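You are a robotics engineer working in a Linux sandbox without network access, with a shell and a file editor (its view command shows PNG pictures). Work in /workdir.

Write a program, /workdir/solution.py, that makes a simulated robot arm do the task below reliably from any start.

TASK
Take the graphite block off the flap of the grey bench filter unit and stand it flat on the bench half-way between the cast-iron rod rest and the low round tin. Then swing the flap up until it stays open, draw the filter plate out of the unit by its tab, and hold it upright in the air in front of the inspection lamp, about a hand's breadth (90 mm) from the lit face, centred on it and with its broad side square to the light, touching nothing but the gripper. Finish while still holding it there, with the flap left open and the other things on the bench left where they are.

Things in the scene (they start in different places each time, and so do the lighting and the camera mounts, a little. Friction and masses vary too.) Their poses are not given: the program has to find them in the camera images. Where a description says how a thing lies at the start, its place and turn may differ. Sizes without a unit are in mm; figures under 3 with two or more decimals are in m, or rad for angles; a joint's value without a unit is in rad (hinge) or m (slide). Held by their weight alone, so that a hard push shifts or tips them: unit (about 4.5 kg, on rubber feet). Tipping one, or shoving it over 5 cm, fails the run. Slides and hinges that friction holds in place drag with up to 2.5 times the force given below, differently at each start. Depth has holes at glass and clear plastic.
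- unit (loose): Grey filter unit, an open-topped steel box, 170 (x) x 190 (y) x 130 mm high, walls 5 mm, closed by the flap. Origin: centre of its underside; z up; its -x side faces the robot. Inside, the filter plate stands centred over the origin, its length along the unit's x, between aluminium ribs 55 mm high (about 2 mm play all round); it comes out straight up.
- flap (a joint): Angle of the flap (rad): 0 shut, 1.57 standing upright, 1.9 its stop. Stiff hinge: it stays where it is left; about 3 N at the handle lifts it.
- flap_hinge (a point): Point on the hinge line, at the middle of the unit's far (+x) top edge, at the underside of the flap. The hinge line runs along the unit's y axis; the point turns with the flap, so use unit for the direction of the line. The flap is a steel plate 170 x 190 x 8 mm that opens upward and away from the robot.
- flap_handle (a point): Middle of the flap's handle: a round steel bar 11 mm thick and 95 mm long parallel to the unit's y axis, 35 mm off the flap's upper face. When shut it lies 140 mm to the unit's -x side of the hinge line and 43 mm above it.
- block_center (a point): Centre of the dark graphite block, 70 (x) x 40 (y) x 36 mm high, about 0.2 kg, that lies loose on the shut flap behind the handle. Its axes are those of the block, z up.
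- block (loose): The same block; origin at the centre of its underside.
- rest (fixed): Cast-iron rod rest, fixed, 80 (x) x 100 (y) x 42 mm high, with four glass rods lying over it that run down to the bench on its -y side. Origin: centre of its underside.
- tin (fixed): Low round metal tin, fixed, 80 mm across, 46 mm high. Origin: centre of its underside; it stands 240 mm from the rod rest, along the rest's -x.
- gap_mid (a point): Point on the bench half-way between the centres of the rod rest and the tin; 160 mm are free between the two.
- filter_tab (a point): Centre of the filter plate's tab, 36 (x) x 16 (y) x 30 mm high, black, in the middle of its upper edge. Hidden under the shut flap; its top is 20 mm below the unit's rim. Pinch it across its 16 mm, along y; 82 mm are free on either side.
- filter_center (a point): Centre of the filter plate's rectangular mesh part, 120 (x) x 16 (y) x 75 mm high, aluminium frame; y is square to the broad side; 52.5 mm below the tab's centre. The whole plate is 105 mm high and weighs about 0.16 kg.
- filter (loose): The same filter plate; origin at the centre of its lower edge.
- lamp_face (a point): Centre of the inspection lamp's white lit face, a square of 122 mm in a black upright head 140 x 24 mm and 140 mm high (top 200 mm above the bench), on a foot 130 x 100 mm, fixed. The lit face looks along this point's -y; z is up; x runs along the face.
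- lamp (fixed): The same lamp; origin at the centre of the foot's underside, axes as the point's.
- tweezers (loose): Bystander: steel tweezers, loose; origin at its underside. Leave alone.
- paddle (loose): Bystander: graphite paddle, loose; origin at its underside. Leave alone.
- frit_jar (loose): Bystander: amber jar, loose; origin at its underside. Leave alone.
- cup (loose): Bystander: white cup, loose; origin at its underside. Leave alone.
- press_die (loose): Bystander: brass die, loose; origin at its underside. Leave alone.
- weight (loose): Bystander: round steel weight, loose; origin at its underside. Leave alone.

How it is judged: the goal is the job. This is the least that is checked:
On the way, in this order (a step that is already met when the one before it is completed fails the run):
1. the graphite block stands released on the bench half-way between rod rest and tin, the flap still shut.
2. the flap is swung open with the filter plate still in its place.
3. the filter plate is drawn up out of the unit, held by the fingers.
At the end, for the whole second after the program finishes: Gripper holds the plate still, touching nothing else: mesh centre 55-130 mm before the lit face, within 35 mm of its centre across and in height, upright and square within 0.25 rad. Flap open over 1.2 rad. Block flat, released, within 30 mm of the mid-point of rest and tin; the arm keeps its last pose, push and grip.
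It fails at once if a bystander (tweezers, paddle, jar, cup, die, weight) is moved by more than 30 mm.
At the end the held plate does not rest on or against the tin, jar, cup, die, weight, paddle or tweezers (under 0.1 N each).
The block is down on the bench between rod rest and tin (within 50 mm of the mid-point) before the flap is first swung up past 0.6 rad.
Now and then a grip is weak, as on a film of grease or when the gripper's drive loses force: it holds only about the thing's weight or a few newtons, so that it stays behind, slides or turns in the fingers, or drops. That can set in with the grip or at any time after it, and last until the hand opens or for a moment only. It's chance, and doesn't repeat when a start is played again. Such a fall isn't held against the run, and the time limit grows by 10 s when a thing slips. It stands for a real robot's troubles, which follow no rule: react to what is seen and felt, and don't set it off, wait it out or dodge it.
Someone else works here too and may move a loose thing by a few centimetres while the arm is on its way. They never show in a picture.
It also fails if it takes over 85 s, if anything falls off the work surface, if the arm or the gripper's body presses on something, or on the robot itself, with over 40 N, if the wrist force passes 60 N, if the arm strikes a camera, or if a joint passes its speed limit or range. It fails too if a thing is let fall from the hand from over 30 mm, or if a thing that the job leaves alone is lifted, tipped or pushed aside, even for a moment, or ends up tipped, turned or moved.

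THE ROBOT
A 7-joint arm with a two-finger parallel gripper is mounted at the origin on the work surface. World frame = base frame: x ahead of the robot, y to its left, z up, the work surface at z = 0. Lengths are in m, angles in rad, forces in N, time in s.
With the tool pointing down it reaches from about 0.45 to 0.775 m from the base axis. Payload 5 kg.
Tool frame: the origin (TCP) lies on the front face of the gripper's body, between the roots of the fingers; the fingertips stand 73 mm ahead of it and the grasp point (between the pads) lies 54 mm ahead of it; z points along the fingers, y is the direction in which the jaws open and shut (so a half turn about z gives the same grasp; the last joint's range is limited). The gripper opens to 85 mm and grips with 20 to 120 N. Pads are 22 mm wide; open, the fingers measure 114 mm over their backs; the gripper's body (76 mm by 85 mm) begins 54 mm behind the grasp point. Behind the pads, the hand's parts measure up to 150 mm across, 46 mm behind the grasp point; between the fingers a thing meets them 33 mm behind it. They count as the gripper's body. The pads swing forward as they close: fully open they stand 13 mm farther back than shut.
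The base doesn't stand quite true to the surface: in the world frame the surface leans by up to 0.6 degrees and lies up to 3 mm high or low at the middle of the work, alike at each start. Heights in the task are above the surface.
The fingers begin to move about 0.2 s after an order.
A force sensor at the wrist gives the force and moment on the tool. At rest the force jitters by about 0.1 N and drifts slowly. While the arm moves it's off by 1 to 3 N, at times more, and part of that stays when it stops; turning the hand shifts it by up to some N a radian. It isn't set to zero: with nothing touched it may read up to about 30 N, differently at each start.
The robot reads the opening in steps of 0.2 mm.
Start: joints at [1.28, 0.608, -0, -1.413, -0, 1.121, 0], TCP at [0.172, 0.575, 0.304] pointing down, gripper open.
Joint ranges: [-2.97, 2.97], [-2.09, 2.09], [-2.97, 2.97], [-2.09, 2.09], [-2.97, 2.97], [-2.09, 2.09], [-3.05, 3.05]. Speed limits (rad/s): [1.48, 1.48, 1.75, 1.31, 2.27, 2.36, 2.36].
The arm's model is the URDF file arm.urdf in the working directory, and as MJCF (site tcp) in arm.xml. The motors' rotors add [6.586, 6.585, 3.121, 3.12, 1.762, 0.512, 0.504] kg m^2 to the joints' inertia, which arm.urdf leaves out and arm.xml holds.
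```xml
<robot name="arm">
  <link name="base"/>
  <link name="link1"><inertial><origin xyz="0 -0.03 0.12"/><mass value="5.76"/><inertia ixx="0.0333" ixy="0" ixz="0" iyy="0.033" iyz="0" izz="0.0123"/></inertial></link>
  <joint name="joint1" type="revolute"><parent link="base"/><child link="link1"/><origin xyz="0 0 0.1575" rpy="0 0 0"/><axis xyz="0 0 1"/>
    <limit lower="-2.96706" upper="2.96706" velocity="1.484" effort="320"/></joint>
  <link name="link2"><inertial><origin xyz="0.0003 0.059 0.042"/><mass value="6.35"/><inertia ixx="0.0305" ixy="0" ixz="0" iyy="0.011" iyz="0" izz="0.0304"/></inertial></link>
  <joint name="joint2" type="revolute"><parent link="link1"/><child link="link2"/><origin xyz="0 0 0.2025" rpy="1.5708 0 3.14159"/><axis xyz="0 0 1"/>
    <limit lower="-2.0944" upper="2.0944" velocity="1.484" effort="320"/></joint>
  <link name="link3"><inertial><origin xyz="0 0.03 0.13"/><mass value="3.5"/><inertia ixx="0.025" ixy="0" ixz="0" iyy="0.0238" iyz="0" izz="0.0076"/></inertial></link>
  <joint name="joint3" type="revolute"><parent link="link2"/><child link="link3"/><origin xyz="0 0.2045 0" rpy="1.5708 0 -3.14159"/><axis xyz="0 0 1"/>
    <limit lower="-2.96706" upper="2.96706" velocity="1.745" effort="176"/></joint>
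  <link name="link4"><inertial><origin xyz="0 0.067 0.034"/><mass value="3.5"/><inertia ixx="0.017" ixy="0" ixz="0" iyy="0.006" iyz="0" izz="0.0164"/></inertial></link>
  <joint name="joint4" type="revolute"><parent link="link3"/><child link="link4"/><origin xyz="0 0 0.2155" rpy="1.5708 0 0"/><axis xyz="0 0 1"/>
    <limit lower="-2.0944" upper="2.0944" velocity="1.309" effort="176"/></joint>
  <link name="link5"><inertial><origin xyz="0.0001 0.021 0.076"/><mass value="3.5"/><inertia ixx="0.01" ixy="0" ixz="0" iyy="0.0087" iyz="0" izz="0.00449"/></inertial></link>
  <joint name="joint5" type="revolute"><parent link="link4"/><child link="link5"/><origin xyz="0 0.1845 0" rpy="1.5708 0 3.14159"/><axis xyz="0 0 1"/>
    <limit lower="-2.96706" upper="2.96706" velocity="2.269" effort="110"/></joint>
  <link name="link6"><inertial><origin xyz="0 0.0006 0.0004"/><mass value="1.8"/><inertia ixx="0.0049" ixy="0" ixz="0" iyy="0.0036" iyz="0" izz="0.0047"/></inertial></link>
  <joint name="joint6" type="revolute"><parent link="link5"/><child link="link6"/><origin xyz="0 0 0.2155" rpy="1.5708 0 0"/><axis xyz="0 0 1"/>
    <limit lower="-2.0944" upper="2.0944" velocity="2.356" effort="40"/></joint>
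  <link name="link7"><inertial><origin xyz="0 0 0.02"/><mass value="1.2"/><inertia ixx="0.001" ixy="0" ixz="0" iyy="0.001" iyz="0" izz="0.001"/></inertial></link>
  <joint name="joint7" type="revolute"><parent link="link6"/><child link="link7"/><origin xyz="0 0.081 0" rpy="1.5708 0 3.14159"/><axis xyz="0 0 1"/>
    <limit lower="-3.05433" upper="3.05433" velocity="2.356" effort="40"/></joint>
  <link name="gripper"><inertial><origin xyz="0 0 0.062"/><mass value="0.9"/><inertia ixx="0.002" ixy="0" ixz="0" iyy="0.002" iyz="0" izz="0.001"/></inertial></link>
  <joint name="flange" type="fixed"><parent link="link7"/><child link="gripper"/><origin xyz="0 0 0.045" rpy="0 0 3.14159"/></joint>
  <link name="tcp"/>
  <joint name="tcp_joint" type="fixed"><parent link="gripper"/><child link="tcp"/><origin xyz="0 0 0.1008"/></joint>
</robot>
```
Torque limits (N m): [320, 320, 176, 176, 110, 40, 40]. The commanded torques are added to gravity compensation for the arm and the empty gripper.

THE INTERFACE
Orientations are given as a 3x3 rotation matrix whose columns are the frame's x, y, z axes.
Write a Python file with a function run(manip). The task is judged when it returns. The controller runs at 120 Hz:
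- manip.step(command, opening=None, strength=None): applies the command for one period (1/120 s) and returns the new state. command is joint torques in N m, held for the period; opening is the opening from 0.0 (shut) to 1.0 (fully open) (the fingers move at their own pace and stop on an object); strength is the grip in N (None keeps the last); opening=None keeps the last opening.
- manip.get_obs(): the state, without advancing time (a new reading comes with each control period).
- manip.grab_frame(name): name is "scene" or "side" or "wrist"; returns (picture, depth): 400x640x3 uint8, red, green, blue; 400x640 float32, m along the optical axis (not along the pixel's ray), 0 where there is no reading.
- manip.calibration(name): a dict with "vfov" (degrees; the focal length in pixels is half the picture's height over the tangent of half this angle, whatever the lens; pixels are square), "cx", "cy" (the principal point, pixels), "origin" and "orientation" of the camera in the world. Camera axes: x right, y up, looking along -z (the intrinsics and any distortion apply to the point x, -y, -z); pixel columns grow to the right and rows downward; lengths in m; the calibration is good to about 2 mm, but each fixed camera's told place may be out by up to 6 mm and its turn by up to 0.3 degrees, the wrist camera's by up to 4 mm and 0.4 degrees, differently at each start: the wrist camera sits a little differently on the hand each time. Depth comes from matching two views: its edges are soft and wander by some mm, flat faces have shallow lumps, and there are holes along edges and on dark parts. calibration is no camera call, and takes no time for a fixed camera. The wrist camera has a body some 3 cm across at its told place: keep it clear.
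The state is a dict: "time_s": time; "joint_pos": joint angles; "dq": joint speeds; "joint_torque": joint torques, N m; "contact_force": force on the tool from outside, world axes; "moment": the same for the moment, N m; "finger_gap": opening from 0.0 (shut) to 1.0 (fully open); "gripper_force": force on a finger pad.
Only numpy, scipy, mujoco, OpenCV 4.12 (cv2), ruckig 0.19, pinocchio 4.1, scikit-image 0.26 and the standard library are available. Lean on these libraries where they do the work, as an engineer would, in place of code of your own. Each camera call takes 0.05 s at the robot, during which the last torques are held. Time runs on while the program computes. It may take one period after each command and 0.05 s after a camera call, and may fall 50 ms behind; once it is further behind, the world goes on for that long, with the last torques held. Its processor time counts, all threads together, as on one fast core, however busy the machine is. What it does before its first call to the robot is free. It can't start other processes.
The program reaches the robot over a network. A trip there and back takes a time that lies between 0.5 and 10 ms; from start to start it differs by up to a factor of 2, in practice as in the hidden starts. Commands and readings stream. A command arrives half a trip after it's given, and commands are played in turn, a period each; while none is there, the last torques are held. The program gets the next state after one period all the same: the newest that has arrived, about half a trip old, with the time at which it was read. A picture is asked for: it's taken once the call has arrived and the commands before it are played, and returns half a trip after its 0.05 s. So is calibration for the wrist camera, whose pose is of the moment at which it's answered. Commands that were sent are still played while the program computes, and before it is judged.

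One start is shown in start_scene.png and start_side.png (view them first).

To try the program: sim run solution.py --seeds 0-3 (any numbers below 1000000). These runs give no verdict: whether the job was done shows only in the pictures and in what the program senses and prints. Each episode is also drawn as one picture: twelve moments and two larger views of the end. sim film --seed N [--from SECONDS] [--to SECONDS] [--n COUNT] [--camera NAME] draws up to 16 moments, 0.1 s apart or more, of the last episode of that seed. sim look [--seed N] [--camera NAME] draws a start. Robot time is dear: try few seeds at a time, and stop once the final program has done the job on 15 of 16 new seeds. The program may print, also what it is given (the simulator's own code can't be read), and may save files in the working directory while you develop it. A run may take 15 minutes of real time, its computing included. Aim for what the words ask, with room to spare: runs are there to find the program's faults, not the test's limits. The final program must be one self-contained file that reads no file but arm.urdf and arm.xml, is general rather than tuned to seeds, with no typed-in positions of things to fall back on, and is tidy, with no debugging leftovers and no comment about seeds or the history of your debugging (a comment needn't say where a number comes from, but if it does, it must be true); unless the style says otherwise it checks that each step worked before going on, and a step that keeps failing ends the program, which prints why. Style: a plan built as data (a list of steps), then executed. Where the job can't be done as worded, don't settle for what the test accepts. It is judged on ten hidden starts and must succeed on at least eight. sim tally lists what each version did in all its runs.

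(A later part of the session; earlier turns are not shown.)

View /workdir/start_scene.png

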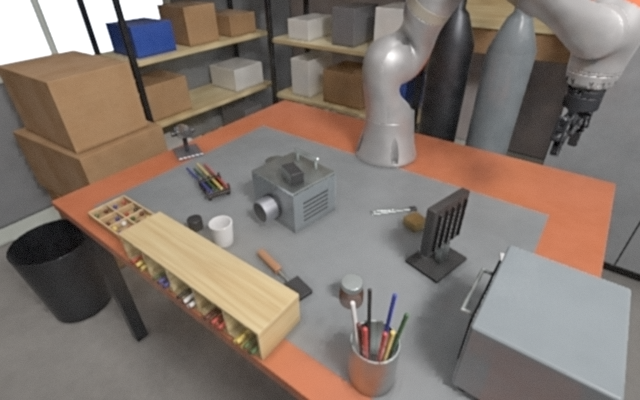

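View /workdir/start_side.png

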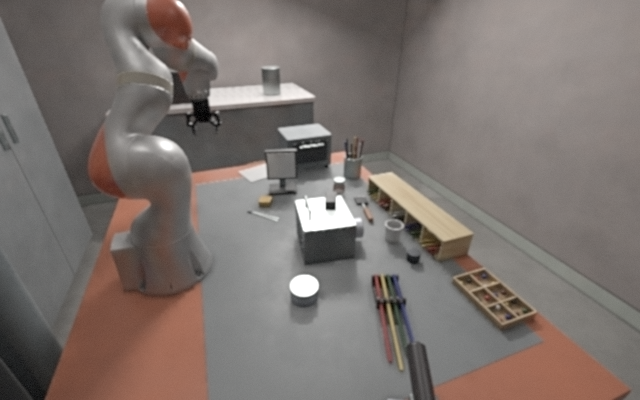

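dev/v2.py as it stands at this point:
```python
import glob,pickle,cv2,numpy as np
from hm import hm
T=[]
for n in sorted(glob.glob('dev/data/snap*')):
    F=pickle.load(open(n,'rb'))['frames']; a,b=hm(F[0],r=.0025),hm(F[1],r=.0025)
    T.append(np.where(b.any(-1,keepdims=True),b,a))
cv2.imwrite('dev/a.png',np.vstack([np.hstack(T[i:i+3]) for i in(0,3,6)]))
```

```bash
cd /workdir; cat > solution.py <<'EOF'
"""Clear the filter unit's flap, open it, and hold the filter plate before the lamp.

The job is the list PLAN at the end of this file. Poses are 4x4 matrices in the bench frame (the
world frame levelled to the bench). The hand's frame is the tool frame moved to the grasp point.
"""
import itertools
import time
from collections import Counter, deque
from dataclasses import dataclass
from typing import Callable, NamedTuple

import cv2
import mujoco
import numpy as np
import ruckig
from scipy import ndimage
from scipy.interpolate import CubicSpline
from scipy.linalg import block_diag, eigh
from scipy.optimize import least_squares
from scipy.spatial import cKDTree
from scipy.spatial.transform import Rotation


class Failed(Exception):
    """A step did not work; the text says why."""


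class Touched(Failed):
    """A move was stopped by a force at the wrist."""


def require(condition, why):
    if not condition:
        raise Failed(why)


# ---------------------------------------------------------------------------------- geometry

def shift(x=0.0, y=0.0, z=0.0):
    pose = np.eye(4)
    pose[:3, 3] = x, y, z
    return pose


def turn(axis, angle):
    pose = np.eye(4)
    pose[:3, :3] = Rotation.from_rotvec(angle * np.eye(3)["xyz".index(axis)]).as_matrix()
    return pose


def frame(origin, x_axis, z_axis):
    pose = shift(*origin)
    pose[:3, :3] = np.column_stack([x_axis, np.cross(z_axis, x_axis), z_axis])
    return pose


def inverse(pose):
    return np.linalg.inv(pose)


def apply(pose, points):
    return points @ pose[:3, :3].T + pose[:3, 3]


def local(pose, points):
    return (points - pose[:3, 3]) @ pose[:3, :3]


def bearing(vector):
    return np.arctan2(vector[1], vector[0])


def difference(a, b):
    """The translation and rotation vectors that take pose a to pose b."""
    return b[:3, 3] - a[:3, 3], Rotation.from_matrix(b[:3, :3] @ a[:3, :3].T).as_rotvec()


def boxes(*spans):
    """Boxes as (centre, half size) in m, from (x0, x1, y0, y1, z0, z1) in mm."""
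    ends = np.array(spans, float).reshape(-1, 3, 2) / 1000
    return np.stack([ends.mean(2), np.abs(ends[..., 1] - ends[..., 0]) / 2], 1)


def box_distance(points, shape):
    """Signed distance from each point to the nearest of the boxes."""
    nearest = np.full(len(points), np.inf)
    for centre, half in shape:
        x, y, z = excess = np.abs(points.T - centre[:, None]) - half[:, None]
        outside = np.sqrt((np.maximum(excess, 0) ** 2).sum(0))
        nearest = np.minimum(nearest, outside + np.minimum(np.maximum(np.maximum(x, y), z), 0))
    return nearest


def box_corners(shape):
    signs = np.array(list(itertools.product((-1, 1), repeat=3)))
    return (shape[:, :1] + signs * shape[:, 1:]).reshape(-1, 3)


def box_surface(shape, spacing=0.009):
    """Points spread over the faces of the boxes."""
    points = []
    for centre, half in shape:
        ticks = [np.linspace(-1, 1, int(2 * h / spacing) + 2) for h in half]
        grid = np.stack(np.meshgrid(*ticks), -1).reshape(-1, 3)
        points.append(centre + half * grid[np.abs(grid).max(1) == 1])
    return np.vstack(points)


def clearance(pose, shape, obstacles, horizon=0.03):
    """Distance from the boxes, set at the pose, to the obstacle points (at most the horizon)."""
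    points, corners = local(pose, obstacles), box_corners(shape)
    near = ((points > corners.min(0) - horizon) & (points < corners.max(0) + horizon)).all(1)
    return box_distance(points[near], shape).min(initial=horizon)


# ---------------------------------------------------------------------------------- the things

DOWN = turn("x", np.pi)
HALF_TURN = turn("z", np.pi)

FULL_OPENING = 0.085
GRASP_POINT = 0.054

UNIT_SIZE = (0.190, 0.170)
FLAP_TOP = 0.138
FLAP_LENGTH = 0.170
HINGE = shift(0.085, 0, 0.130)
HANDLE = shift(-0.140, 0, 0.043)
HANDLE_WIDTH = 0.011
UNIT_WALLS = boxes((-85, -80, -95, 95, 0, 130), (80, 85, -95, 95, 0, 130),
                   (-85, 85, -95, -90, 0, 130), (-85, 85, 90, 95, 0, 130))
UNIT_DUCT = boxes((85, 137, -40, 40, 0, 95))
UNIT_RIBS = boxes((-68, 68, -16, 16, 0, 60))
UNIT_FLOOR = boxes((-85, 85, -95, 95, 0, 5))
FLAP = boxes((-170, 0, -95, 95, 0, 8), (-145, -135, -48, 48, 38, 48))
HANDLE_POSTS = boxes((-145, -135, -48, -35, 8, 38), (-145, -135, 35, 48, 8, 38))

LAMP_TOP, LAMP_FACE_HEIGHT, LAMP_HEAD_SIZE = 0.200, 0.130, (0.140, 0.024)
LAMP_HEAD = boxes((-70, 70, 0, 24, -70, 70))
STAND_OFF = 0.090

TIN_TOP, TIN_SIZE, TIN_TO_REST = 0.046, (0.080, 0.080), 0.240
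REST_BARS = boxes((-42, 42, -51, -37, 33, 48), (-42, 42, 37, 51, 33, 48))

BLOCK_SIZE = np.array([0.070, 0.040, 0.036])
BLOCK = boxes((-35, 35, -20, 20, -18, 18))
PLATE = boxes((-60, 60, -8, 8, -37.5, 37.5), (-18, 18, -8, 8, 37.5, 67.5))
TAB = shift(z=0.0525)


def hand_shape(opening, camera):
    """Boxes around fingers, links, body, wrist and camera, for an opening in m."""
    g = 500 * opening
    tip = 19 - 13 * (opening / FULL_OPENING) ** 2.5
    inner, outer = max(54, g + 33), max(66, g + 33)
    x, y, z = 1000 * camera
    spans = [(-20, 20, -inner, inner, -54, -33), (-20, 20, -outer, outer, -100, -54),
             (-38, 38, -43, 43, -155, -54), (-48, 48, -48, 48, -205, -155),
             (-66, 66, -66, 66, -350, -205), (0, x + 17, y - 17, y + 17, z - 17, z + 17)]
    for side in (-1, 1):
        spans.append((-11, 11, side * g, side * (g + 14.5), tip - 38, tip))
        spans.append((-14, 14, side * g, side * (g + 33), tip - 60, tip - 34))
    return boxes(*spans)


class Unit(NamedTuple):
    pose: np.ndarray
    angle: float

    def flap(self, angle=None):
        return self.pose @ HINGE @ turn("y", self.angle if angle is None else angle)

    def distance(self, points, body=UNIT_WALLS, flap=FLAP):
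        return np.minimum(box_distance(local(self.pose, points), body),
                          box_distance(local(self.flap(), points), flap))

    def explains(self, points, margin):
        body = np.vstack([UNIT_WALLS, UNIT_DUCT, UNIT_RIBS, UNIT_FLOOR])
        return self.distance(points, body, np.vstack([FLAP, HANDLE_POSTS])) < margin

    def surface(self):
        body = box_surface(np.vstack([UNIT_WALLS, UNIT_DUCT, UNIT_FLOOR]))
        flap = box_surface(np.vstack([FLAP, HANDLE_POSTS]))
        return np.vstack([apply(self.pose, body), apply(self.flap(), flap)])


class Grasp(NamedTuple):
    cost: float
    hand: np.ndarray  # in the thing's frame
    width: float


def block_grasps(block):
    """Pinches from above; slanted ones if the block has to be tipped to stand flat."""
    up = np.argmax(np.abs(block[2, :3]))
    face = (turn("y", np.pi / 2), turn("x", -np.pi / 2) @ turn("z", np.pi / 2), np.eye(4))[up]
    width = BLOCK_SIZE[0 if up == 1 else 1]
    tilts = (0, -0.25, 0.25) if up == 2 else (-np.pi / 4, np.pi / 4)
    back = 0.007 if up == 2 else 0.011
    return [Grasp(abs(tilt), face @ turn("y", tilt) @ shift(z=back) @ DOWN @ flip, width)
            for tilt in tilts for flip in (np.eye(4), HALF_TURN)]


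def plate_grasps(plate):
    """Pinches on the tab: across its thickness, or across its length if the plate has fallen."""
    grasps = []
    for flip, side in itertools.product((np.eye(4), HALF_TURN), (-1, 1)):
        for tilt in (0.04, 0.1, 0.17, 0.3, 0.45):
            grasps.append(Grasp(tilt, TAB @ turn("y", side * tilt) @ DOWN @ flip, 0.016))
        if plate[2, 2] < 0.9:
            for tilt in (0.65, 0.8):
                hand = shift(0, -side * 0.015, 0.009) @ turn("x", side * tilt) @ turn("z", np.pi / 2)
                grasps.append(Grasp(1 + tilt, TAB @ hand @ DOWN @ flip, 0.036))
    return grasps


# ---------------------------------------------------------------------------------- the arm

PERIOD = 1 / 120
JOINT_SPEEDS = np.array([1.48, 1.48, 1.75, 1.31, 2.27, 2.36, 2.36])
BANDWIDTH = 19.0

# Stiffness along (N/m) and about (N m/rad) the hand's axes.
STIFF = np.array([4000, 4000, 4000, 200, 200, 200.0])
PINCHING = np.array([1500, 400, 3000, 120, 200, 25.0])
SETTING_DOWN = np.array([3000, 3000, 1500, 200, 200, 200.0])
ON_HANDLE = np.array([600, 1000, 1000, 40, 200, 20.0])


class Arm:
    """Impedance control and guarded moves. Joint 3 is kept at zero."""

    def __init__(self, manip):
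        self.manip = manip
        self.model = mujoco.MjModel.from_xml_path("arm.xml")
        self.model.opt.gravity[:] = 0
        self.model.site_pos[0, 2] += GRASP_POINT
        self.data = mujoco.MjData(self.model)
        self.level = np.eye(4)
        self.state = manip.get_obs()
        self.target = self.q.copy()
        self.stiffness = STIFF
        self.order = (None, None)
        self.gripped = None
        self.torques = deque([np.zeros(7)], maxlen=18)
        self.forces = deque([self.state["contact_force"]], maxlen=4)
        self.clock = time.process_time()

    @property
    def q(self):
        return np.asarray(self.state["joint_pos"])

    @property
    def opening(self):
        return self.state["finger_gap"] * FULL_OPENING

    @property
    def pose(self):
        return self.forward(self.target)

    def forward(self, q):
        self.data.qpos[:] = q
        mujoco.mj_kinematics(self.model, self.data)
        pose = shift(*self.data.site_xpos[0])
        pose[:3, :3] = self.data.site_xmat[0].reshape(3, 3)
        return self.level @ pose

    def jacobian(self):
        """The hand's Jacobian in its own axes, at the joints last given to forward()."""
        mujoco.mj_comPos(self.model, self.data)
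        jac = np.zeros((2, 3, 7))
        mujoco.mj_jacSite(self.model, self.data, jac[0], jac[1], 0)
        return (self.data.site_xmat[0].reshape(3, 3).T @ jac).reshape(6, 7)

    def solve(self, pose, near=None):
        """Joints for a hand pose, or None if it is out of reach."""
        q = np.array([bearing(pose[:2, 3]), 0.6, 0, -1.5, 0, 1.1, 0]) if near is None else near.copy()
        if near is None:
            q[6] = q[0] - bearing(pose[:2, 0])
        q[2] = 0
        for _ in range(30):
            now = self.forward(q)
            error = (np.array(difference(now, pose)) @ now[:3, :3]).ravel()
            if np.abs(error).max() < 2e-5:
                if near is None:
                    q[6] = (q[6] + np.pi) % (2 * np.pi) - np.pi
                margin = 0.02 if near is not None else np.array([1, 1, 1, 0.4, 1, 1, 1]) * 0.08
                inside = (np.abs(q) < self.model.jnt_range[:, 1] - margin).all()
                return q if inside and q[3] < -0.3 and q[5] > 0.15 else None
            jac = self.jacobian()
            jac[:, 2] = 0
            q += np.clip(jac.T @ np.linalg.solve(jac @ jac.T + 1e-6 * np.eye(6), error), -0.4, 0.4)
        return None

    def send(self, torque):
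        self.state = self.manip.step(torque, *self.order)
        self.torques.append(torque)
        self.forces.append(self.state["contact_force"])
        self.clock = time.process_time()

    def tick(self, speed=0.0, acceleration=0.0):
        """One period of tracking the target; fails if what was gripped has left the fingers."""
        self.forward(self.q)
        jac = self.jacobian()
        self.data.qvel[:], self.data.qacc[:] = self.state["dq"], acceleration
        mujoco.mj_inverse(self.model, self.data)
        inertia = np.zeros((7, 7))
        for unit, row in zip(np.eye(7), inertia):
            mujoco.mj_mulM(self.model, self.data, row, unit)
        task = np.vstack([jac, np.eye(7)[2]])
        squares, modes = eigh(task.T @ block_diag(np.diag(self.stiffness), 800) @ task, inertia)
        rates = np.minimum(np.sqrt(np.abs(squares)), BANDWIDTH)
        basis = inertia @ modes
        spring = rates ** 2 * ((self.target - self.q) @ basis)
        damper = 1.7 * rates * ((speed - self.state["dq"]) @ basis)
        self.send(self.data.qfrc_inverse + basis @ (spring + damper))
        if self.gripped and self.opening < self.gripped - 0.005:
            self.gripped = None
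            self.halt()
            raise Failed("it slipped out of the fingers")

    def wait(self, seconds):
        for _ in range(round(seconds / PERIOD)):
            self.tick()

    def attend(self):
        """Keeps the control loop running during a long computation."""
        if time.process_time() - self.clock > 0.005:
            self.tick()

    def settle(self):
        """Comes to rest and leaves a steady torque, on which the arm can be left for a while."""
        self.wait(0.25)
        self.send(np.mean(self.torques, 0))

    def halt(self):
        """Brakes and takes the pose reached as the new target."""
        for _ in range(20):
            self.target = self.q.copy()
            self.tick()

    def comply(self, stiffness):
        """Changes the stiffness, letting go of any spring force first."""
        self.target, self.stiffness = self.q.copy(), stiffness

    def follow(self, joints, speed, force_limit):
        """Runs smoothly through the joint poses, at no more than the given hand speed."""
        path = CubicSpline(np.linspace(0, 1, len(joints)), joints)
        samples = np.linspace(0, 1, 12)
        slope = np.abs(path(samples, 1)).max(0) + 1e-6
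        places = [self.forward(q)[:3, 3] for q in path(samples)]
        length = np.linalg.norm(np.diff(places, axis=0), axis=1).sum() + 1e-6
        request, profile = ruckig.InputParameter(1), ruckig.Trajectory(1)
        request.current_position, request.target_position = [0.0], [1.0]
        request.max_velocity = [min(speed / length, (0.65 * JOINT_SPEEDS / slope).min(), 10)]
        request.max_acceleration = [min(1.2 / length, (2 * JOINT_SPEEDS / slope).min(), 50)]
        request.max_jerk = [7 * request.max_acceleration[0]]
        ruckig.Ruckig(1).calculate(request, profile)
        unloaded = np.mean(self.forces, 0)
        for t in np.arange(PERIOD, profile.duration + PERIOD, PERIOD):
            (s,), (ds,), (dds,) = profile.at_time(min(t, profile.duration))
            self.target = path(s)
            self.tick(path(s, 1) * ds, path(s, 2) * ds ** 2 + path(s, 1) * dds)
            if np.linalg.norm(np.mean(self.forces, 0) - unloaded) > force_limit:
                self.halt()
                raise Touched("the hand met something on its way")

    def joints_along(self, poses, start):
        joints = []
        for pose in poses:
            start = self.solve(pose, start)
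            if start is None:
                return None
            joints.append(start)
        return np.array(joints)

    def trace(self, poses, speed, force_limit):
        """Moves the hand through evenly spaced poses, the first of which is the present one."""
        joints = self.joints_along(poses, self.target)
        require(joints is not None, "the path leaves the arm's reach")
        joints += np.outer(np.linspace(1, 0, len(joints)), self.target - joints[0])
        self.follow(joints, speed, force_limit)

    def line(self, goal, speed=0.25, force_limit=15):
        self.trace(straight(self.pose, goal), speed, force_limit)

    def rise(self, height, speed=0.25, force_limit=20):
        self.line(shift(z=height) @ self.pose, speed, force_limit)

    def fingers(self, opening, strength=None):
        """Orders an opening in m, without waiting for it."""
        self.gripped = None
        self.order = (min(opening / FULL_OPENING, 1.0), strength)

    def await_fingers(self):
        """Waits until the fingers have stopped."""
        self.wait(0.25)
        recent = deque(maxlen=10)
        for _ in range(round(1.5 / PERIOD)):
            self.tick()
            recent.append(self.opening)
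            if len(recent) == recent.maxlen and np.ptp(recent) < 0.0003:
                break

    def grip(self, width, strength, stiffness):
        self.comply(stiffness)
        self.fingers(0, strength)
        self.await_fingers()
        self.wait(0.1)
        self.comply(stiffness)
        require(abs(self.opening - width) < 0.005, f"the fingers stopped at {self.opening:.3f} m")
        self.gripped = self.opening

    def release(self, room=0.026):
        self.comply(self.stiffness)
        self.fingers(self.opening + room)
        self.await_fingers()
        self.comply(STIFF)


def straight(start, goal, count=7):
    move, spin = difference(start, goal)
    poses = []
    for s in np.linspace(0, 1, count):
        poses.append(shift(*(s * move)) @ start)
        poses[-1][:3, :3] = Rotation.from_rotvec(s * spin).as_matrix() @ start[:3, :3]
    return poses


# ---------------------------------------------------------------------------------- seeing

class Patch(NamedTuple):
    centre: np.ndarray
    size: np.ndarray  # long side, short side
    yaw: float        # of the long side
    fill: float = 1.0


def camera_pose(calibration):
    pose = shift(*calibration["origin"])
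    pose[:3, :3] = calibration["orientation"]
    return pose


def depth_points(calibration, picture, depth, stride):
    """Points in the camera's frame and their brightness, without those on depth edges."""
    kernel = np.ones((3, 3), np.uint8)
    step = cv2.dilate(depth, kernel) - cv2.erode(np.where(depth > 0, depth, np.float32(9)), kernel)
    rows, columns = np.nonzero(((depth > 0) & (depth < 2) & (step < 0.03 * depth))[::stride, ::stride])
    rows, columns = rows * stride, columns * stride
    focal = depth.shape[0] / 2 / np.tan(np.radians(calibration["vfov"]) / 2)
    z = depth[rows, columns]
    points = np.column_stack([(columns - calibration["cx"]) / focal * z,
                              (calibration["cy"] - rows) / focal * z, -z])
    return points, cv2.cvtColor(picture, cv2.COLOR_RGB2GRAY)[rows, columns]


def within_work_area(points):
    x, y, z = points.T
    return (x > 0.1) & (x * x + y * y > 0.25 ** 2) & (x * x + y * y < 0.95 ** 2) & (z > -0.03) & (z < 0.34)


def bench_plane(points):
    """Coefficients of z = a x + b y + c for the bench; zeros if too little of it shows."""
    near = points[np.abs(points[:, 2]) < 0.014]
    if len(near) < 2000:
        return np.zeros(3)
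    near = spread(near, 3000)
    for _ in range(4):
        terms = np.column_stack([near[:, :2], np.ones(len(near))])
        plane = np.linalg.lstsq(terms, near[:, 2], rcond=None)[0]
        off = near[:, 2] - terms @ plane
        near = near[np.abs(off) <= 2.5 * off.std()]
    return plane


def spread(points, count):
    return points[np.linspace(0, len(points) - 1, min(count, len(points))).astype(int)]


def thin(points, cell):
    """One point for each occupied cube."""
    keys = np.floor(points / cell).astype(np.int64) @ [1, 1 << 20, 1 << 40]
    return points[np.unique(keys, return_index=True)[1]]


def rectangle(xy):
    centre, size, degrees = cv2.minAreaRect(xy.astype(np.float32))
    yaw = np.radians(degrees) + (np.pi / 2 if size[0] < size[1] else 0)
    return Patch(np.array(centre), np.sort(size)[::-1], yaw)


def find_top(points, height, size, tolerance, cell=0.004):
    """The level patch at the height that is nearest to the size, or None."""
    xy = points[np.abs(points[:, 2] - height) < 0.008, :2]
    if len(xy) < 30:
        return None
    index = tuple(((xy - xy.min(0)) / cell).astype(int).T + 3)
    grid = np.zeros(np.max(index, 1) + 4, np.uint8)
    grid[index] = 1
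    for operation in (cv2.MORPH_CLOSE, cv2.MORPH_OPEN):
        grid = cv2.morphologyEx(grid, operation, np.ones((3, 3), np.uint8))
    _, labels, stats, _ = cv2.connectedComponentsWithStats(grid)
    patches = []
    for label, area in enumerate(stats[:, cv2.CC_STAT_AREA] * cell ** 2):
        if label and area > 0.45 * np.prod(size):
            patches.append(rectangle(xy[labels[index] == label]))
    best = min(patches, key=lambda patch: np.abs(patch.size - size).max(), default=None)
    return best if best and np.abs(best.size - size).max() < tolerance else None


def clusters(points, cell=0.005):
    """Groups of points that hang together, the largest first."""
    if len(points) == 0:
        return []
    index = tuple(((points - points.min(0)) / cell).astype(int).T)
    grid = np.zeros(np.max(index, 1) + 1, bool)
    grid[index] = True
    labels = ndimage.label(grid, np.ones((3, 3, 3)))[0][index]
    return [points[labels == label] for label, count in Counter(labels).most_common(6) if count > 60]


def find_shut_unit(points, tolerance):
    top = find_top(points, FLAP_TOP, UNIT_SIZE, tolerance)
    if top is None:
        return None
    yaw = top.yaw + np.pi / 2
    if np.cos(yaw - bearing(top.centre)) < 0:
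        yaw += np.pi
    return Unit(shift(*top.centre) @ turn("z", yaw), 0.0)


def fit_unit(points, before):
    """The unit's pose and flap angle, starting from where it stood before."""
    x, y, z = local(before.pose, points).T
    points = points[(x > -0.13) & (x < 0.2) & (np.abs(y) < 0.135) & (z > 0.118)]
    points = spread(thin(points, 0.004), 700)
    require(len(points) > 150, "the unit is not in view")

    def unit_at(p):
        return Unit(before.pose @ shift(p[0], p[1]) @ turn("z", p[2]), p[3])

    def misfit(p):
        return unit_at(p).distance(points)

    p = min(([0, 0, 0, angle] for angle in np.arange(0, 1.91, 0.1)),
            key=lambda p: np.minimum(np.abs(misfit(p)), 0.03).mean())
    for loss, scale in (("soft_l1", 0.005), ("cauchy", 0.002)):
        p = least_squares(misfit, p, loss=loss, f_scale=scale, x_scale=[1, 1, 8, 8], max_nfev=12).x
    require(np.mean(np.abs(misfit(p)) < 0.005) > 0.7, "what is seen does not fit the unit")
    return unit_at(p)


def find_rest(points, tin):
    """The rod rest's centre: its two cross bars are sought on a circle around the tin."""
    radius = np.linalg.norm(points[:, :2] - tin, axis=1)
    points = points[(np.abs(radius - TIN_TO_REST) < 0.06) & (np.abs(points[:, 2] - 0.04) < 0.008)]
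    points = thin(points * [1, 1, 0], 0.003) + [0, 0, 0.04]

    def bars(pose):
        seen = local(pose, points)
        return [seen[(np.abs(seen - centre) < half).all(1)] for centre, half in REST_BARS]

    poses = [shift(*tin) @ turn("z", yaw) @ shift(TIN_TO_REST) for yaw in np.arange(-np.pi, np.pi, 0.015)]
    best = max(poses, key=lambda pose: np.prod([len(bar) for bar in bars(pose)]))
    require(min(map(len, bars(best))) > 25, "the rod rest is not in view")
    return apply(best, np.mean([bar.mean(0) for bar in bars(best)], 0))[:2]


def main_face(points):
    """The frame (x along it, z out of it) and the size of the largest flat face that looks up."""
    trios = points[np.random.default_rng(0).integers(len(points), size=(80, 3))]
    normals = np.cross(trios[:, 1] - trios[:, 0], trios[:, 2] - trios[:, 0])
    normals /= np.linalg.norm(normals, axis=1, keepdims=True) + 1e-12
    on_plane = np.abs(points @ normals.T - (trios[:, 0] * normals).sum(1)) < 0.002
    face = points[on_plane[:, np.argmax(on_plane.sum(0) * (np.abs(normals[:, 2]) > 0.4))]]
    axes = np.linalg.eigh(np.cov(face.T))[1]
    plane = frame(face.mean(0), axes[:, 2], axes[:, 0] * np.sign(axes[2, 0]))
    patch = rectangle(local(plane, face)[:, :2])
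    return plane @ shift(*patch.centre) @ turn("z", patch.yaw), patch.size


def match_block(points):
    """The block's pose if these points are the block, else None."""
    face, size = main_face(points)
    if np.abs(size - BLOCK_SIZE[[1, 2]]).max() < 0.007:
        return face @ shift(z=-BLOCK_SIZE[0] / 2) @ turn("z", np.pi) @ turn("z", np.pi / 2) @ turn("y", -np.pi / 2)
    if np.abs(size - BLOCK_SIZE[[0, 1]]).max() > 0.009:
        return None
    height = face[2, 3] - (FLAP_TOP if face[2, 3] > FLAP_TOP else 0)
    if abs(height - BLOCK_SIZE[1]) < 0.0018 and size[1] < height - 0.001:
        return face @ shift(z=-BLOCK_SIZE[1] / 2) @ turn("x", np.pi / 2)
    return face @ shift(z=-BLOCK_SIZE[2] / 2)


def refine(points, shape, guesses, nudge, freedoms):
    """Fits boxes to points from the best guess. Gives the pose and the share of points on it."""
    points = spread(points, 400)

    def misfit(pose):
        return box_distance(local(pose, points), shape)

    guess = min(guesses, key=lambda pose: np.minimum(np.abs(misfit(pose)), 0.015).mean())
    fit = least_squares(lambda p: np.r_[misfit(nudge(guess, p)), 0.1 * p], np.zeros(freedoms),
                        loss="soft_l1", f_scale=0.0015, max_nfev=12)
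    pose = nudge(guess, fit.x)
    return pose, np.mean(np.abs(misfit(pose)) < 0.004)


def match_plate(points):
    """The filter plate's pose if these points are the plate, else None."""
    outline = rectangle(points[:, :2])
    if np.abs(outline.size - [0.120, 0.016]).max() < 0.012:
        upright = shift(*outline.centre) @ turn("z", outline.yaw)
        edge = points[np.abs(local(upright, points)[:, 0]) > 0.026, 2]
        guesses = [shift(z=np.percentile(edge, 75) - 0.0375) @ upright]
        pose, share = refine(points, PLATE, guesses,
                             lambda g, p: g @ shift(*p[:3]) @ turn("y", 10 * p[3]), 4)
    else:
        face, size = main_face(points)
        if not (0.1 < size[0] < 0.15 and 0.06 < size[1] < 0.125):
            return None
        guesses = [face @ turn("z", yaw) @ shift(0, offset, -0.008) @ turn("x", -np.pi / 2)
                   for yaw in np.arange(0, 2 * np.pi, np.pi / 18) for offset in (0, -0.015)]
        pose, share = refine(points, PLATE, guesses,
                             lambda g, p: g @ shift(*p[:3]) @ turn("y", 10 * p[3]), 4)
    return pose if share > 0.8 else None


@dataclass
class Thing:
    name: str
    shape: np.ndarray
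    match: Callable
    grasps: Callable
    strength: float
    pose: np.ndarray = None     # where it was last seen or held
    in_hand: np.ndarray = None  # its pose in the hand's frame while it is held


# ---------------------------------------------------------------------------------- the job

LOOK_HEIGHT = 0.36
HOVER = 0.06
ROOMY, TIGHT = 0.020, 0.004
FLAP_LIFTED, FLAP_OPEN = 1.15, 1.80
ACROSS = turn("z", np.pi / 2) @ DOWN


class Job:
    def __init__(self, manip):
        self.manip = manip
        self.arm = Arm(manip)
        self.block = Thing("block", BLOCK, match_block, block_grasps, 60)
        self.plate = Thing("filter plate", PLATE, match_plate, plate_grasps, 80)
        self.camera = None      # the wrist camera in the hand's frame
        self.background = None  # all that was seen of the things that stay where they are
        self.background_tree = None
        self.unit = self.lamp = self.tin = self.gap = None

    # Seeing

    def capture(self, name):
        """Points and their brightness from one camera, without the hand."""
        calibration = self.manip.calibration(name) if name != "wrist" else self.wrist_calibration
        points, shade = depth_points(calibration, *self.manip.grab_frame(name), 2 if name == "wrist" else 1)
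        if name == "wrist":
            points = apply(self.camera, points)
            keep = points[:, 2] > 0.025
            keep[~keep] = box_distance(points[~keep], self.hand(self.arm.opening)) > 0.004
            points, shade = apply(self.arm.forward(self.arm.q), points[keep]), shade[keep]
        else:
            points = apply(self.arm.level @ camera_pose(calibration), points)
        keep = within_work_area(points)
        return points[keep], shade[keep]

    def look(self, name="wrist"):
        """Like capture, from rest, with heights taken from the bench as this picture shows it."""
        self.arm.settle()
        points, shade = self.capture(name)
        plane = bench_plane(points)
        points[:, 2] -= points[:, :2] @ plane[:2] + plane[2]
        return points, shade

    def look_at(self, place, yaw=None):
        """Takes the wrist camera above a place on the bench and looks."""
        outward = bearing(place)
        yaws = [outward, outward + 1.5, outward - 1.5] if yaw is None else [yaw]
        poses = [shift(*place[:2], LOOK_HEIGHT) @ turn("z", a) @ shift(-0.04) @ DOWN for a in yaws]
        self.travel(next((pose for pose in poses if self.arm.solve(pose) is not None), poses[0]))
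        return self.look()

    def look_at_unit(self):
        """Measures the unit and its flap, with the picture's long side along the unit's x."""
        yaw = bearing(self.unit.pose[:2, 0]) + np.pi / 2
        self.arm.fingers(FULL_OPENING)
        points, _ = self.look_at(self.unit.pose[:2, 3], yaw)
        self.unit = find_shut_unit(points, 0.007) or fit_unit(points, self.unit)
        return points

    def remember(self, points):
        """Adds to the background what is seen away from the unit."""
        x, y, z = local(self.unit.pose, points).T
        away = (np.abs(x - 0.02) > 0.135) | (np.abs(y) > 0.12)
        self.background = thin(np.vstack([self.background, points[away & (z > 0.007)]]), 0.005)
        self.background_tree = cKDTree(self.background)

    def find(self, thing, points):
        """Looks for a thing among the points that are neither background nor unit."""
        points = thin(points[points[:, 2] > 0.008], 0.0015)
        points = points[~self.unit.explains(points, 0.007)]
        self.arm.attend()
        points = points[np.isinf(self.background_tree.query(points, distance_upper_bound=0.005)[0])]
        for cluster in clusters(points):
            self.arm.attend()
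            pose = thing.match(cluster)
            if pose is not None:
                thing.pose = pose
                return True
        return False

    def search(self, thing):
        """Looks at the unit and, if the thing is not there, around where it was last."""
        if self.find(thing, self.look_at_unit()):
            return
        last = (self.unit.pose if thing.pose is None else thing.pose)[:2, 3]
        for offset in ((0, 0), (0.1, 0), (-0.1, 0)):
            if self.find(thing, self.look_at(last + offset)[0]):
                return
        raise Failed(f"the {thing.name} is nowhere to be seen")

    def check_in_hand(self, thing):
        """Measures how the thing sits between the pads, where it may have slid or turned."""
        self.arm.settle()
        hand = self.arm.forward(self.arm.q)
        points = local(hand, self.capture("wrist")[0])
        points = thin(points[box_distance(local(thing.in_hand, points), thing.shape) < 0.05], 0.002)
        span = np.abs(apply(thing.in_hand, box_corners(thing.shape))[:, 1]).max()
        points = points[(np.abs(points[:, 1]) < span + 0.005) & ~self.unit.explains(apply(hand, points), 0.008)]
        require(len(points) > 40, f"the {thing.name} does not show in the hand")
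        guesses = [shift(z=slide) @ turn("y", swing) @ thing.in_hand
                   for slide in (0, 0.012, 0.024) for swing in np.arange(-4, 5) * 0.15]
        pose, share = refine(points, thing.shape, guesses,
                             lambda g, p: shift(*p[:3]) @ turn("y", 10 * p[3]) @ g, 4)
        require(share > 0.6, f"the {thing.name} cannot be made out in the hand")
        thing.in_hand, thing.pose = pose, hand @ pose

    # Choosing and making moves

    def hand(self, opening):
        return hand_shape(opening, self.camera[:3, 3])

    def held(self):
        if self.arm.gripped:
            return next((thing for thing in (self.block, self.plate) if thing.in_hand is not None), None)
        return None

    def obstacles(self, near=None):
        points = np.vstack([self.background, self.unit.surface(), apply(self.lamp, box_surface(LAMP_HEAD))])
        if near is not None:
            points = points[np.linalg.norm(points[:, :2] - near[:2], axis=1) < 0.3]
        return thin(points, 0.007)

    def room(self, pose, hand, obstacles):
        """Clearance of the hand at a pose, and of what it holds."""
        self.arm.attend()
        thing = self.held()
        room = clearance(pose, hand, obstacles)
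        return min(room, clearance(pose @ thing.in_hand, thing.shape, obstacles)) if thing else room

    def travel(self, goal, speed=0.5):
        """Goes to a pose directly if the way is clear, else over the lowest clear height."""
        arm, start, end = self.arm, self.arm.pose, self.arm.solve(goal)
        require(end is not None, "the place is out of reach")
        hand, obstacles = self.hand(arm.opening), self.obstacles()
        needed = min(0.025, self.room(start, hand, obstacles), self.room(goal, hand, obstacles)) - 0.002
        for height in np.arange(min(start[2, 3], goal[2, 3]), 0.5, 0.04):
            lifts = [height - pose[2, 3] if height > pose[2, 3] + 0.005 else 0 for pose in (start, goal)]
            up = arm.joints_along(straight(start, shift(z=lifts[0]) @ start), arm.target)
            down = arm.joints_along(straight(goal, shift(z=lifts[1]) @ goal), end)
            if up is None or down is None:
                continue
            across = np.linspace(up[-1], down[-1], 14)
            if all(self.room(arm.forward(q), hand, obstacles) >= needed for q in across):
                if lifts[0]:
                    arm.rise(lifts[0])
                arm.follow(np.array([arm.target, down[-1]]), speed, 25)
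                if lifts[1]:
                    arm.line(goal, 0.15)
                return
        raise Failed("there is no clear way")

    def choose(self, options, opening, obstacles, bound=np.inf):
        """The (score, hand pose) that best trades cost for room, also on the way down to it."""
        best, hand = None, self.hand(opening)
        corners = box_corners(hand)
        for cost, pose in sorted(options, key=lambda option: option[0]):
            if cost >= bound:
                break
            if pose[2, 2] > -0.55 or apply(pose, corners)[:, 2].min() < 0.002:
                continue
            score = cost
            for lift in (0, 0.03, 0.06, 0.11, 0.17):
                self.arm.attend()
                score = max(score, cost + crowding(clearance(shift(z=lift) @ pose, hand, obstacles)))
                if score >= bound:
                    break
            if score < bound and self.arm.solve(pose) is not None:
                best, bound = (score, pose), score
        return best

    def choose_goal(self, goals, in_hand, opening, obstacles, bound=np.inf):
        """Like choose, for the hand pose that brings a held thing to one of its goals."""
        to_hand = inverse(in_hand)
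        options = [(cost, goal @ to_hand) for cost, goal in goals]
        inward = [1 - np.cos(bearing(pose[:2, 0]) - bearing(pose[:2, 3])) for _, pose in options]
        options = [(cost + 0.1 * away, pose) for (cost, pose), away in zip(options, inward)]
        return self.choose(options, opening, obstacles, bound)

    def choose_grasp(self, thing, goals, spare):
        """The grasp that leaves most room both here and at one of the goals."""
        here, there = self.obstacles(thing.pose[:3, 3]), self.obstacles(goals[0][1][:3, 3])
        best, bound = None, np.inf
        for grasp in sorted(thing.grasps(thing.pose), key=lambda grasp: grasp.cost):
            pose = thing.pose @ grasp.hand
            cost = grasp.cost + 0.2 * (1 - np.cos(bearing(pose[:2, 0]) - bearing(pose[:2, 3])))
            pick = self.choose([(cost, pose)], min(grasp.width + 0.026, FULL_OPENING), here, bound)
            put = pick and self.choose_goal(goals, inverse(grasp.hand), min(grasp.width + spare, FULL_OPENING),
                                            there, bound - pick[0])
            if put:
                best, bound = grasp, pick[0] + put[0]
        require(best, f"there is no room to grasp the {thing.name}")
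        return best

    def grasp(self, thing, goals, spare, hover):
        """Comes over the thing, makes sure that it is still there, goes down and grips."""
        arm, seen = self.arm, thing.pose
        self.block.in_hand = self.plate.in_hand = None
        grasp = self.choose_grasp(thing, goals, spare)
        arm.fingers(FULL_OPENING)
        self.travel(shift(z=hover) @ seen @ grasp.hand)
        require(self.find(thing, self.look()[0]), f"the {thing.name} is no longer where it was")
        planned = seen @ grasp.hand
        grasp = min(thing.grasps(thing.pose),
                    key=lambda other: np.linalg.norm(difference(planned, thing.pose @ other.hand)[1]))
        pose = thing.pose @ grasp.hand
        move, spin = map(np.linalg.norm, difference(planned, pose))
        require(move < 0.01 and spin < 0.15, f"the {thing.name} has moved")
        arm.fingers(grasp.width + 0.026)
        arm.line(shift(z=0.8 * hover) @ pose)
        arm.line(pose, 0.08, 10)
        arm.grip(grasp.width, thing.strength, PINCHING)
        thing.in_hand = inverse(grasp.hand)

    def recover(self):
        """After a failure: notes where a lost thing was, frees the fingers and backs off."""
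        arm = self.arm
        if not self.held():
            for thing in (self.block, self.plate):
                if thing.in_hand is not None:
                    thing.pose, thing.in_hand = arm.pose @ thing.in_hand, None
            if arm.order[0] == 0:
                arm.release()
            arm.comply(STIFF)
            if arm.pose[2, 3] < LOOK_HEIGHT - 0.02:
                arm.rise(min(0.1, LOOK_HEIGHT - arm.pose[2, 3]), 0.15, 30)
        arm.comply(STIFF)

    # The steps

    def survey(self):
        """Levels the bench and finds unit, lamp and tin roughly with the fixed cameras."""
        arm = self.arm
        arm.level = np.eye(4)
        arm.settle()
        self.wrist_calibration = self.manip.calibration("wrist")
        self.camera = inverse(arm.forward(arm.q)) @ camera_pose(self.wrist_calibration)
        planes, views = [], []
        for name in ("scene", "side", "wrist"):
            arm.settle()
            points, shade = self.capture(name)
            planes.append(bench_plane(points))
            points[:, 2] -= points[:, :2] @ planes[-1][:2] + planes[-1][2]
            views.append(np.column_stack([points, shade])[points[:, 2] > 0.007])
        a, b, c = np.mean(planes, 0)
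        arm.level = inverse(shift(z=c) @ turn("y", -a) @ turn("x", b))
        points, shade = np.vstack(views)[:, :3], np.vstack(views)[:, 3]
        self.unit = find_shut_unit(points, 0.025)
        head = find_top(points, LAMP_TOP - 0.004, LAMP_HEAD_SIZE, 0.03)
        tin = find_top(points, TIN_TOP, TIN_SIZE, 0.022)
        for name, found in (("unit", self.unit), ("lamp", head), ("tin", tin)):
            require(found, f"the {name} is not in view")
        self.tin = tin.centre

        def face_shade(face):
            return np.median(np.r_[0, shade[on_lamp_face(face, points)]])

        self.lamp = max((lamp_face(head, yaw) for yaw in (head.yaw, head.yaw + np.pi)), key=face_shade)
        self.background = np.empty((0, 3))
        self.remember(points)

    def measure_lamp(self):
        points, shade = self.look_at((self.lamp @ shift(y=-0.12))[:2, 3])
        head = find_top(points, LAMP_TOP, LAMP_HEAD_SIZE, 0.02, cell=0.003)
        require(head, "the lamp's head is not in view")
        yaw = max((head.yaw, head.yaw + np.pi), key=lambda a: np.cos(a - bearing(self.lamp[:2, 0])))
        face = lamp_face(head, yaw)
        lit = on_lamp_face(face, points)
        top = box_distance(local(face, points), boxes((-60, 60, 6, 18, 65, 75))) < 0
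        if lit.sum() < 100 or np.median(shade[lit]) < np.median(shade[top]):
            self.lamp = lamp_face(head, yaw + np.pi)
            raise Failed("this is not the lamp's lit side")
        x, y, _ = local(face, points[lit]).T
        slope, offset = np.polyfit(x, y, 1)
        self.lamp = face @ shift(y=offset) @ turn("z", np.arctan(slope))
        self.remember(points)

    def measure_gap(self):
        points, _ = self.look_at(self.tin * (1 + TIN_TO_REST / 2 / np.linalg.norm(self.tin)))
        tin = find_top(points, TIN_TOP, TIN_SIZE, 0.012)
        self.tin = tin.centre if tin else self.tin
        self.remember(points)
        rest = find_rest(np.vstack([points, self.background]), self.tin)
        self.gap = (self.tin + rest) / 2

    def block_goals(self):
        place = shift(*self.gap, BLOCK_SIZE[2] / 2)
        return [(0.0, place @ turn("z", yaw) @ side)
                for yaw in np.arange(0, 2 * np.pi, np.pi / 12) for side in (np.eye(4), DOWN)]

    def block_is_placed(self):
        pose = self.block.pose
        return (np.linalg.norm(pose[:2, 3] - self.gap) < 0.014 and abs(pose[2, 2]) > 0.995
                and abs(pose[2, 3] - BLOCK_SIZE[2] / 2) < 0.005)

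    def pick_block(self):
        if self.held():
            return
        self.search(self.block)
        if not self.block_is_placed():
            self.grasp(self.block, self.block_goals(), 0.026, HOVER)
            self.arm.rise(0.055, 0.15)
            self.arm.comply(STIFF)

    def place_block(self):
        arm, block, obstacles = self.arm, self.block, self.obstacles(self.gap)

        def goal():
            found = self.choose_goal(self.block_goals(), block.in_hand, arm.opening + 0.026, obstacles)
            require(found, "there is no room to set the block down")
            return found[1]

        if self.held():
            self.travel(shift(z=0.07) @ goal())
            self.check_in_hand(block)
            pose = goal()
            self.travel(shift(z=0.07) @ pose)
            arm.line(shift(z=0.012) @ pose, 0.12, 10)
            arm.comply(SETTING_DOWN)
            with suppress(Touched):
                arm.line(shift(z=-0.007) @ pose, 0.025, 6)
            arm.release()
            block.pose, block.in_hand = arm.pose @ block.in_hand, None
            arm.rise(0.11)
            require(self.find(block, self.look()[0]), "the block does not show where it was set down")
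        require(self.block_is_placed(), "the block does not stand flat in the middle of the gap")

    def handle_pose(self, angle):
        """The hand on the handle, leaning away from the robot to keep clear of the rising flap."""
        place = (self.unit.flap(angle) @ HANDLE)[:3, 3]
        yaw = bearing(self.unit.pose[:2, 0])
        return shift(*place) @ turn("z", yaw) @ turn("y", 0.25) @ ACROSS @ shift(z=-0.003)

    def lift_flap(self):
        arm = self.arm
        self.look_at_unit()
        if self.unit.angle > FLAP_LIFTED - 0.15:
            return
        planned = self.handle_pose(self.unit.angle)
        arm.fingers(0.05 - 0.015 * self.unit.angle)
        self.travel(planned @ shift(z=-HOVER))
        self.unit = fit_unit(self.look()[0], self.unit)
        pose = self.handle_pose(self.unit.angle)
        require(np.linalg.norm(difference(planned, pose)[0]) < 0.01, "the handle has moved")
        arm.line(pose, 0.08, 10)
        arm.grip(HANDLE_WIDTH, 40, ON_HANDLE)
        error = arm.pose @ inverse(pose)
        angles = np.linspace(self.unit.angle, FLAP_LIFTED + 0.03, 12)
        arm.trace([shift(*difference(pose, arm.pose)[0]) @ self.handle_pose(a) for a in angles], 0.09, 25)
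        arm.wait(0.15)
        arm.release(0.02)
        self.unit = self.unit._replace(angle=FLAP_LIFTED)
        arm.line(arm.pose @ shift(z=-0.07), 0.2)

    def push_pose(self, angle):
        """The shut fingers against the flap's underside, their tips just below its free edge."""
        reach = FLAP_LENGTH if angle < np.pi / 2 else FLAP_LENGTH - 0.018
        edge = shift(-reach * np.cos(angle) - 0.012, 0, FLAP_LENGTH * np.sin(angle))
        return self.unit.pose @ HINGE @ edge @ ACROSS

    def push_flap(self):
        arm = self.arm
        self.look_at_unit()
        require(self.unit.angle > FLAP_LIFTED - 0.2, "the flap has not stayed up")
        if self.unit.angle < FLAP_OPEN - 0.12:
            angles = np.linspace(self.unit.angle, FLAP_OPEN, 8)
            start = self.unit.pose @ shift(-0.022) @ inverse(self.unit.pose) @ self.push_pose(angles[0])
            arm.fingers(0, 40)
            self.travel(shift(z=0.05) @ start)
            arm.line(start, 0.15, 10)
            arm.trace([start] + [self.push_pose(a) for a in angles], 0.07, 11)
            arm.line(self.unit.pose @ shift(-0.03, 0, 0.03) @ inverse(self.unit.pose) @ arm.pose)
            self.unit = self.unit._replace(angle=FLAP_OPEN)
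            self.look_at_unit()
        require(self.unit.angle > 1.6, f"the flap stands at only {self.unit.angle:.2f} rad")

    def plate_goals(self):
        """Poses before the lamp, costed by their offset from the one asked for and by crowding."""
        obstacles = self.obstacles(self.lamp[:3, 3])
        obstacles = obstacles[box_distance(local(self.lamp, obstacles), boxes((-90, 90, -130, -50, -40, 300))) < 0.03]
        goals = []
        for further, across, up, yaw in itertools.product(
                (0, -0.007, -0.014, -0.02, -0.026, 0.012, 0.024), (0, -0.011, 0.011, -0.022, 0.022),
                (0, 0.011, 0.022), (0, -0.12, 0.12)):
            self.arm.attend()
            pose = self.lamp @ shift(across, -STAND_OFF - further, up) @ turn("z", yaw)
            cost = (further ** 2 + across ** 2 + up ** 2) / 0.03 ** 2 + (yaw / 0.2) ** 2
            cost += crowding(clearance(pose, PLATE, obstacles))
            goals += [(cost, pose), (cost, pose @ HALF_TURN)]
        return goals

    def draw_plate(self):
        arm, plate = self.arm, self.plate
        if not self.held():
            self.search(plate)
            self.grasp(plate, self.plate_goals(), 0, 0.08)
        bottom = apply(arm.pose @ plate.in_hand, box_corners(PLATE))[:, 2].min()
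        arm.comply(PINCHING)
        if bottom < FLAP_TOP:
            arm.rise(FLAP_TOP + 0.015 - bottom, 0.1, 18)
        arm.comply(STIFF)
        self.check_in_hand(plate)

    def present_plate(self):
        arm, plate = self.arm, self.plate
        goals, obstacles = self.plate_goals(), self.obstacles(self.lamp[:3, 3])
        for attempt in range(4):
            found = self.choose_goal(goals, plate.in_hand, arm.opening, obstacles)
            require(found, "there is no room for the plate before the lamp")
            wanted = found[1] @ plate.in_hand
            self.travel(found[1], 0.3)
            self.check_in_hand(plate)
            move, spin = map(np.linalg.norm, difference(wanted, plate.pose))
            if move < 0.005 and spin < 0.06:
                across, depth, up = 1000 * local(self.lamp, plate.pose[:3, 3])
                print(f"plate held {-depth:.0f} mm before the lit face, {across:+.0f} mm across, {up:+.0f} mm up")
                arm.settle()
                return
        raise Failed("the plate keeps shifting in the fingers")


def crowding(room):
    """The cost of a small clearance."""
    return np.inf if room < TIGHT else (max(ROOMY - room, 0) / 0.008) ** 2


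def lamp_face(head, yaw):
    return shift(*head.centre, LAMP_FACE_HEIGHT) @ turn("z", yaw) @ shift(y=-LAMP_HEAD_SIZE[1] / 2)


def on_lamp_face(face, points):
    return box_distance(local(face, points), boxes((-50, 50, -12, 10, -50, 50))) < 0


class Step(NamedTuple):
    name: str
    action: Callable
    back: int = 0  # how many steps to go back when it fails


PLAN = [
    Step("survey the bench", Job.survey),
    Step("measure the lamp's face", Job.measure_lamp),
    Step("measure the gap between rod rest and tin", Job.measure_gap),
    Step("take the block off the flap", Job.pick_block),
    Step("stand the block in the gap", Job.place_block, back=1),
    Step("lift the flap by its handle", Job.lift_flap),
    Step("push the flap past upright", Job.push_flap, back=1),
    Step("draw out the filter plate", Job.draw_plate),
    Step("hold the plate before the lamp", Job.present_plate, back=1),
]
TRIES = 4


def run(manip):
    job, failures, index = Job(manip), Counter(), 0
    while index < len(PLAN):
        step = PLAN[index]
        try:
            step.action(job)
            print(f"{job.arm.state['time_s']:5.1f} s  done: {step.name}")
            index += 1
        except Failed as failure:
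            print(f"{job.arm.state['time_s']:5.1f} s  failed to {step.name}: {failure}")
            failures[index] += 1
            if failures[index] == TRIES:
                print(f"giving up after {TRIES} failures of this step")
                job.arm.halt()
                return
            with suppress(Failed):
                job.recover()
            index -= step.back
EOF
sed -i 's/^from dataclasses import dataclass/from contextlib import suppress\nfrom dataclasses import dataclass/' solution.py
cat > dev/wrap.py <<'EOF'

# ---- dev wrapper
import pickle, traceback
_run=run
class Rec:
    def __init__(s,m): s.m=m; s.log=[]; s.frames=[]; s.cal={}; s.o=m.get_obs()
    def get_obs(s): return s.m.get_obs()
    def calibration(s,n): s.cal[n]=s.m.calibration(n); return s.cal[n]
    def grab_frame(s,n):
        r=s.m.grab_frame(n); s.frames.append(dict(name=n,cal=s.cal[n],im=r[0],de=r[1],q=s.o['joint_pos'],t=s.o['time_s'],gap=s.o['finger_gap'],
            job={k:getattr(JOB,k) for k in('unit','lamp','tin','gap','camera') if k!='unit'}|{'unit':JOB.unit and tuple(JOB.unit),'level':JOB.arm.level,'bg':JOB.background,'ih':(JOB.block.in_hand,JOB.plate.in_hand)})); return r
    def step(s,t,o=None,g=None):
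        o=FAULT(s,o)
        s.o=x=s.m.step(t,o,g); s.log.append(np.r_[x['time_s'],x['joint_pos'],JOB.arm.target,x['contact_force'],x['finger_gap'],x['gripper_force'],-1 if o is None else o,x['moment']]); return x
def FAULT(s,o): return o
_init=Job.__init__
def _i(self,m):
    global JOB; JOB=self; _init(self,m)
Job.__init__=_i
def P(*a): print('      [%.1f]'%JOB.arm.state['time_s'],*a)
def ps(T): return '%s rpy %s'%((T[:3,3]*1000).round(1),Rotation.from_matrix(T[:3,:3]).as_euler('xyz').round(2))
def hook(cls,name,f):
    g=getattr(cls,name)
    def w(self,*a,**k):
        r=g(self,*a,**k); f(self,r,*a); return r
    setattr(cls,name,w)
if VERBOSE:
    hook(Job,'look_at_unit',lambda j,r,*a:P('unit',ps(j.unit.pose),round(j.unit.angle,3)))
    hook(Job,'find',lambda j,r,t,p:P('find',t.name,r and ps(t.pose)))
    hook(Job,'check_in_hand',lambda j,r,t:P('inhand',ps(t.in_hand)))
    hook(Job,'choose_grasp',lambda j,r,t,*a:P('grasp',ps(t.pose@r.hand),r.cost))
    hook(Arm,'grip',lambda j,r,*a:P('grip',j.opening,j.state['gripper_force']))
def run(manip):
    np.set_printoptions(suppress=True)
    r=Rec(manip)
    try: _run(r)
    except Exception: traceback.print_exc(file=__import__('sys').stdout)
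    j=JOB
    try:
        print('      lamp',ps(j.lamp),'gap',j.gap.round(4),'block',ps(j.block.pose),'flap %.2f'%j.unit.angle)
        ob=j.obstacles(); print('      end clearance hand %.3f plate %.3f'%(clearance(j.arm.pose,j.hand(j.arm.opening),ob),clearance(j.plate.pose,PLATE,ob)))
    except Exception as e: print(e)
    for n in('scene','side'): r.calibration(n); r.grab_frame(n)
    n='dev/data/run_%d.pkl'%(int(abs(r.cal['scene']['origin'][0])*1e6)); print('     ',n)
    pickle.dump({'frames':r.frames,'log':np.array(r.log)},open(n,'wb'))
EOF
cat > dev/go.sh <<'EOF'
#!/bin/bash
# usage: go.sh seeds [verbose] [extra file]
cd /workdir; (cat solution.py; echo "VERBOSE=${2:-1}"; cat dev/wrap.py; [ -n "$3" ] && cat $3) > dev/dbg.py; sim run dev/dbg.py --seeds $1
EOF
chmod +x dev/go.sh
cat > dev/t0.py <<'EOF'
import sys; sys.path.insert(0,'/workdir')
import pickle,glob,time,numpy as np, solution as S
class M:
    def __init__(s,F): s.F={f['name']:f for f in F[::-1]}; s.o=dict(time_s=0,joint_pos=F[0]['q'],dq=np.zeros(7),contact_force=np.zeros(3),finger_gap=1.,gripper_force=0)
    def get_obs(s): return s.o
    def step(s,*a): return s.o
    def calibration(s,n): return s.F[n]['cal']
    def grab_frame(s,n): return s.F[n]['im'],s.F[n]['de']
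np.set_printoptions(precision=3,suppress=True)
for n in sorted(glob.glob('dev/data/snap*')):
    j=S.Job(M(pickle.load(open(n,'rb'))['frames'])); t=time.process_time(); j.survey(); t1=time.process_time()
    print(n,round(t1-t,2),j.unit.pose[:2,3],j.lamp[:3,3],round(S.bearing(j.lamp[:2,0]),2),j.tin,len(j.background),j.arm.level[2])
    j.unit=j.unit._replace(angle=1.78); j.plate.pose=j.unit.pose@S.shift(z=.0425)
    g=j.plate_goals(); t2=time.process_time()
    try:
        gr=j.choose_grasp(j.plate,g,0); t3=time.process_time(); ob=j.obstacles(j.lamp[:3,3])
        sc,p=j.choose_goal(g,S.inverse(gr.hand),.016,ob); pl=p@S.inverse(gr.hand)
        print('   ',round(t2-t1,2),round(t3-t2,2),gr.cost,j.arm.solve(j.plate.pose@gr.hand),S.local(j.lamp,pl[:3,3]),round(sc,2),S.clearance(p,j.hand(.016),ob),S.clearance(pl,S.PLATE,ob),S.clearance(j.plate.pose@gr.hand,j.hand(.042),j.obstacles()))
    except S.Failed as e: print(e)
EOF
OMP_NUM_THREADS=1 python dev/t0.py
```

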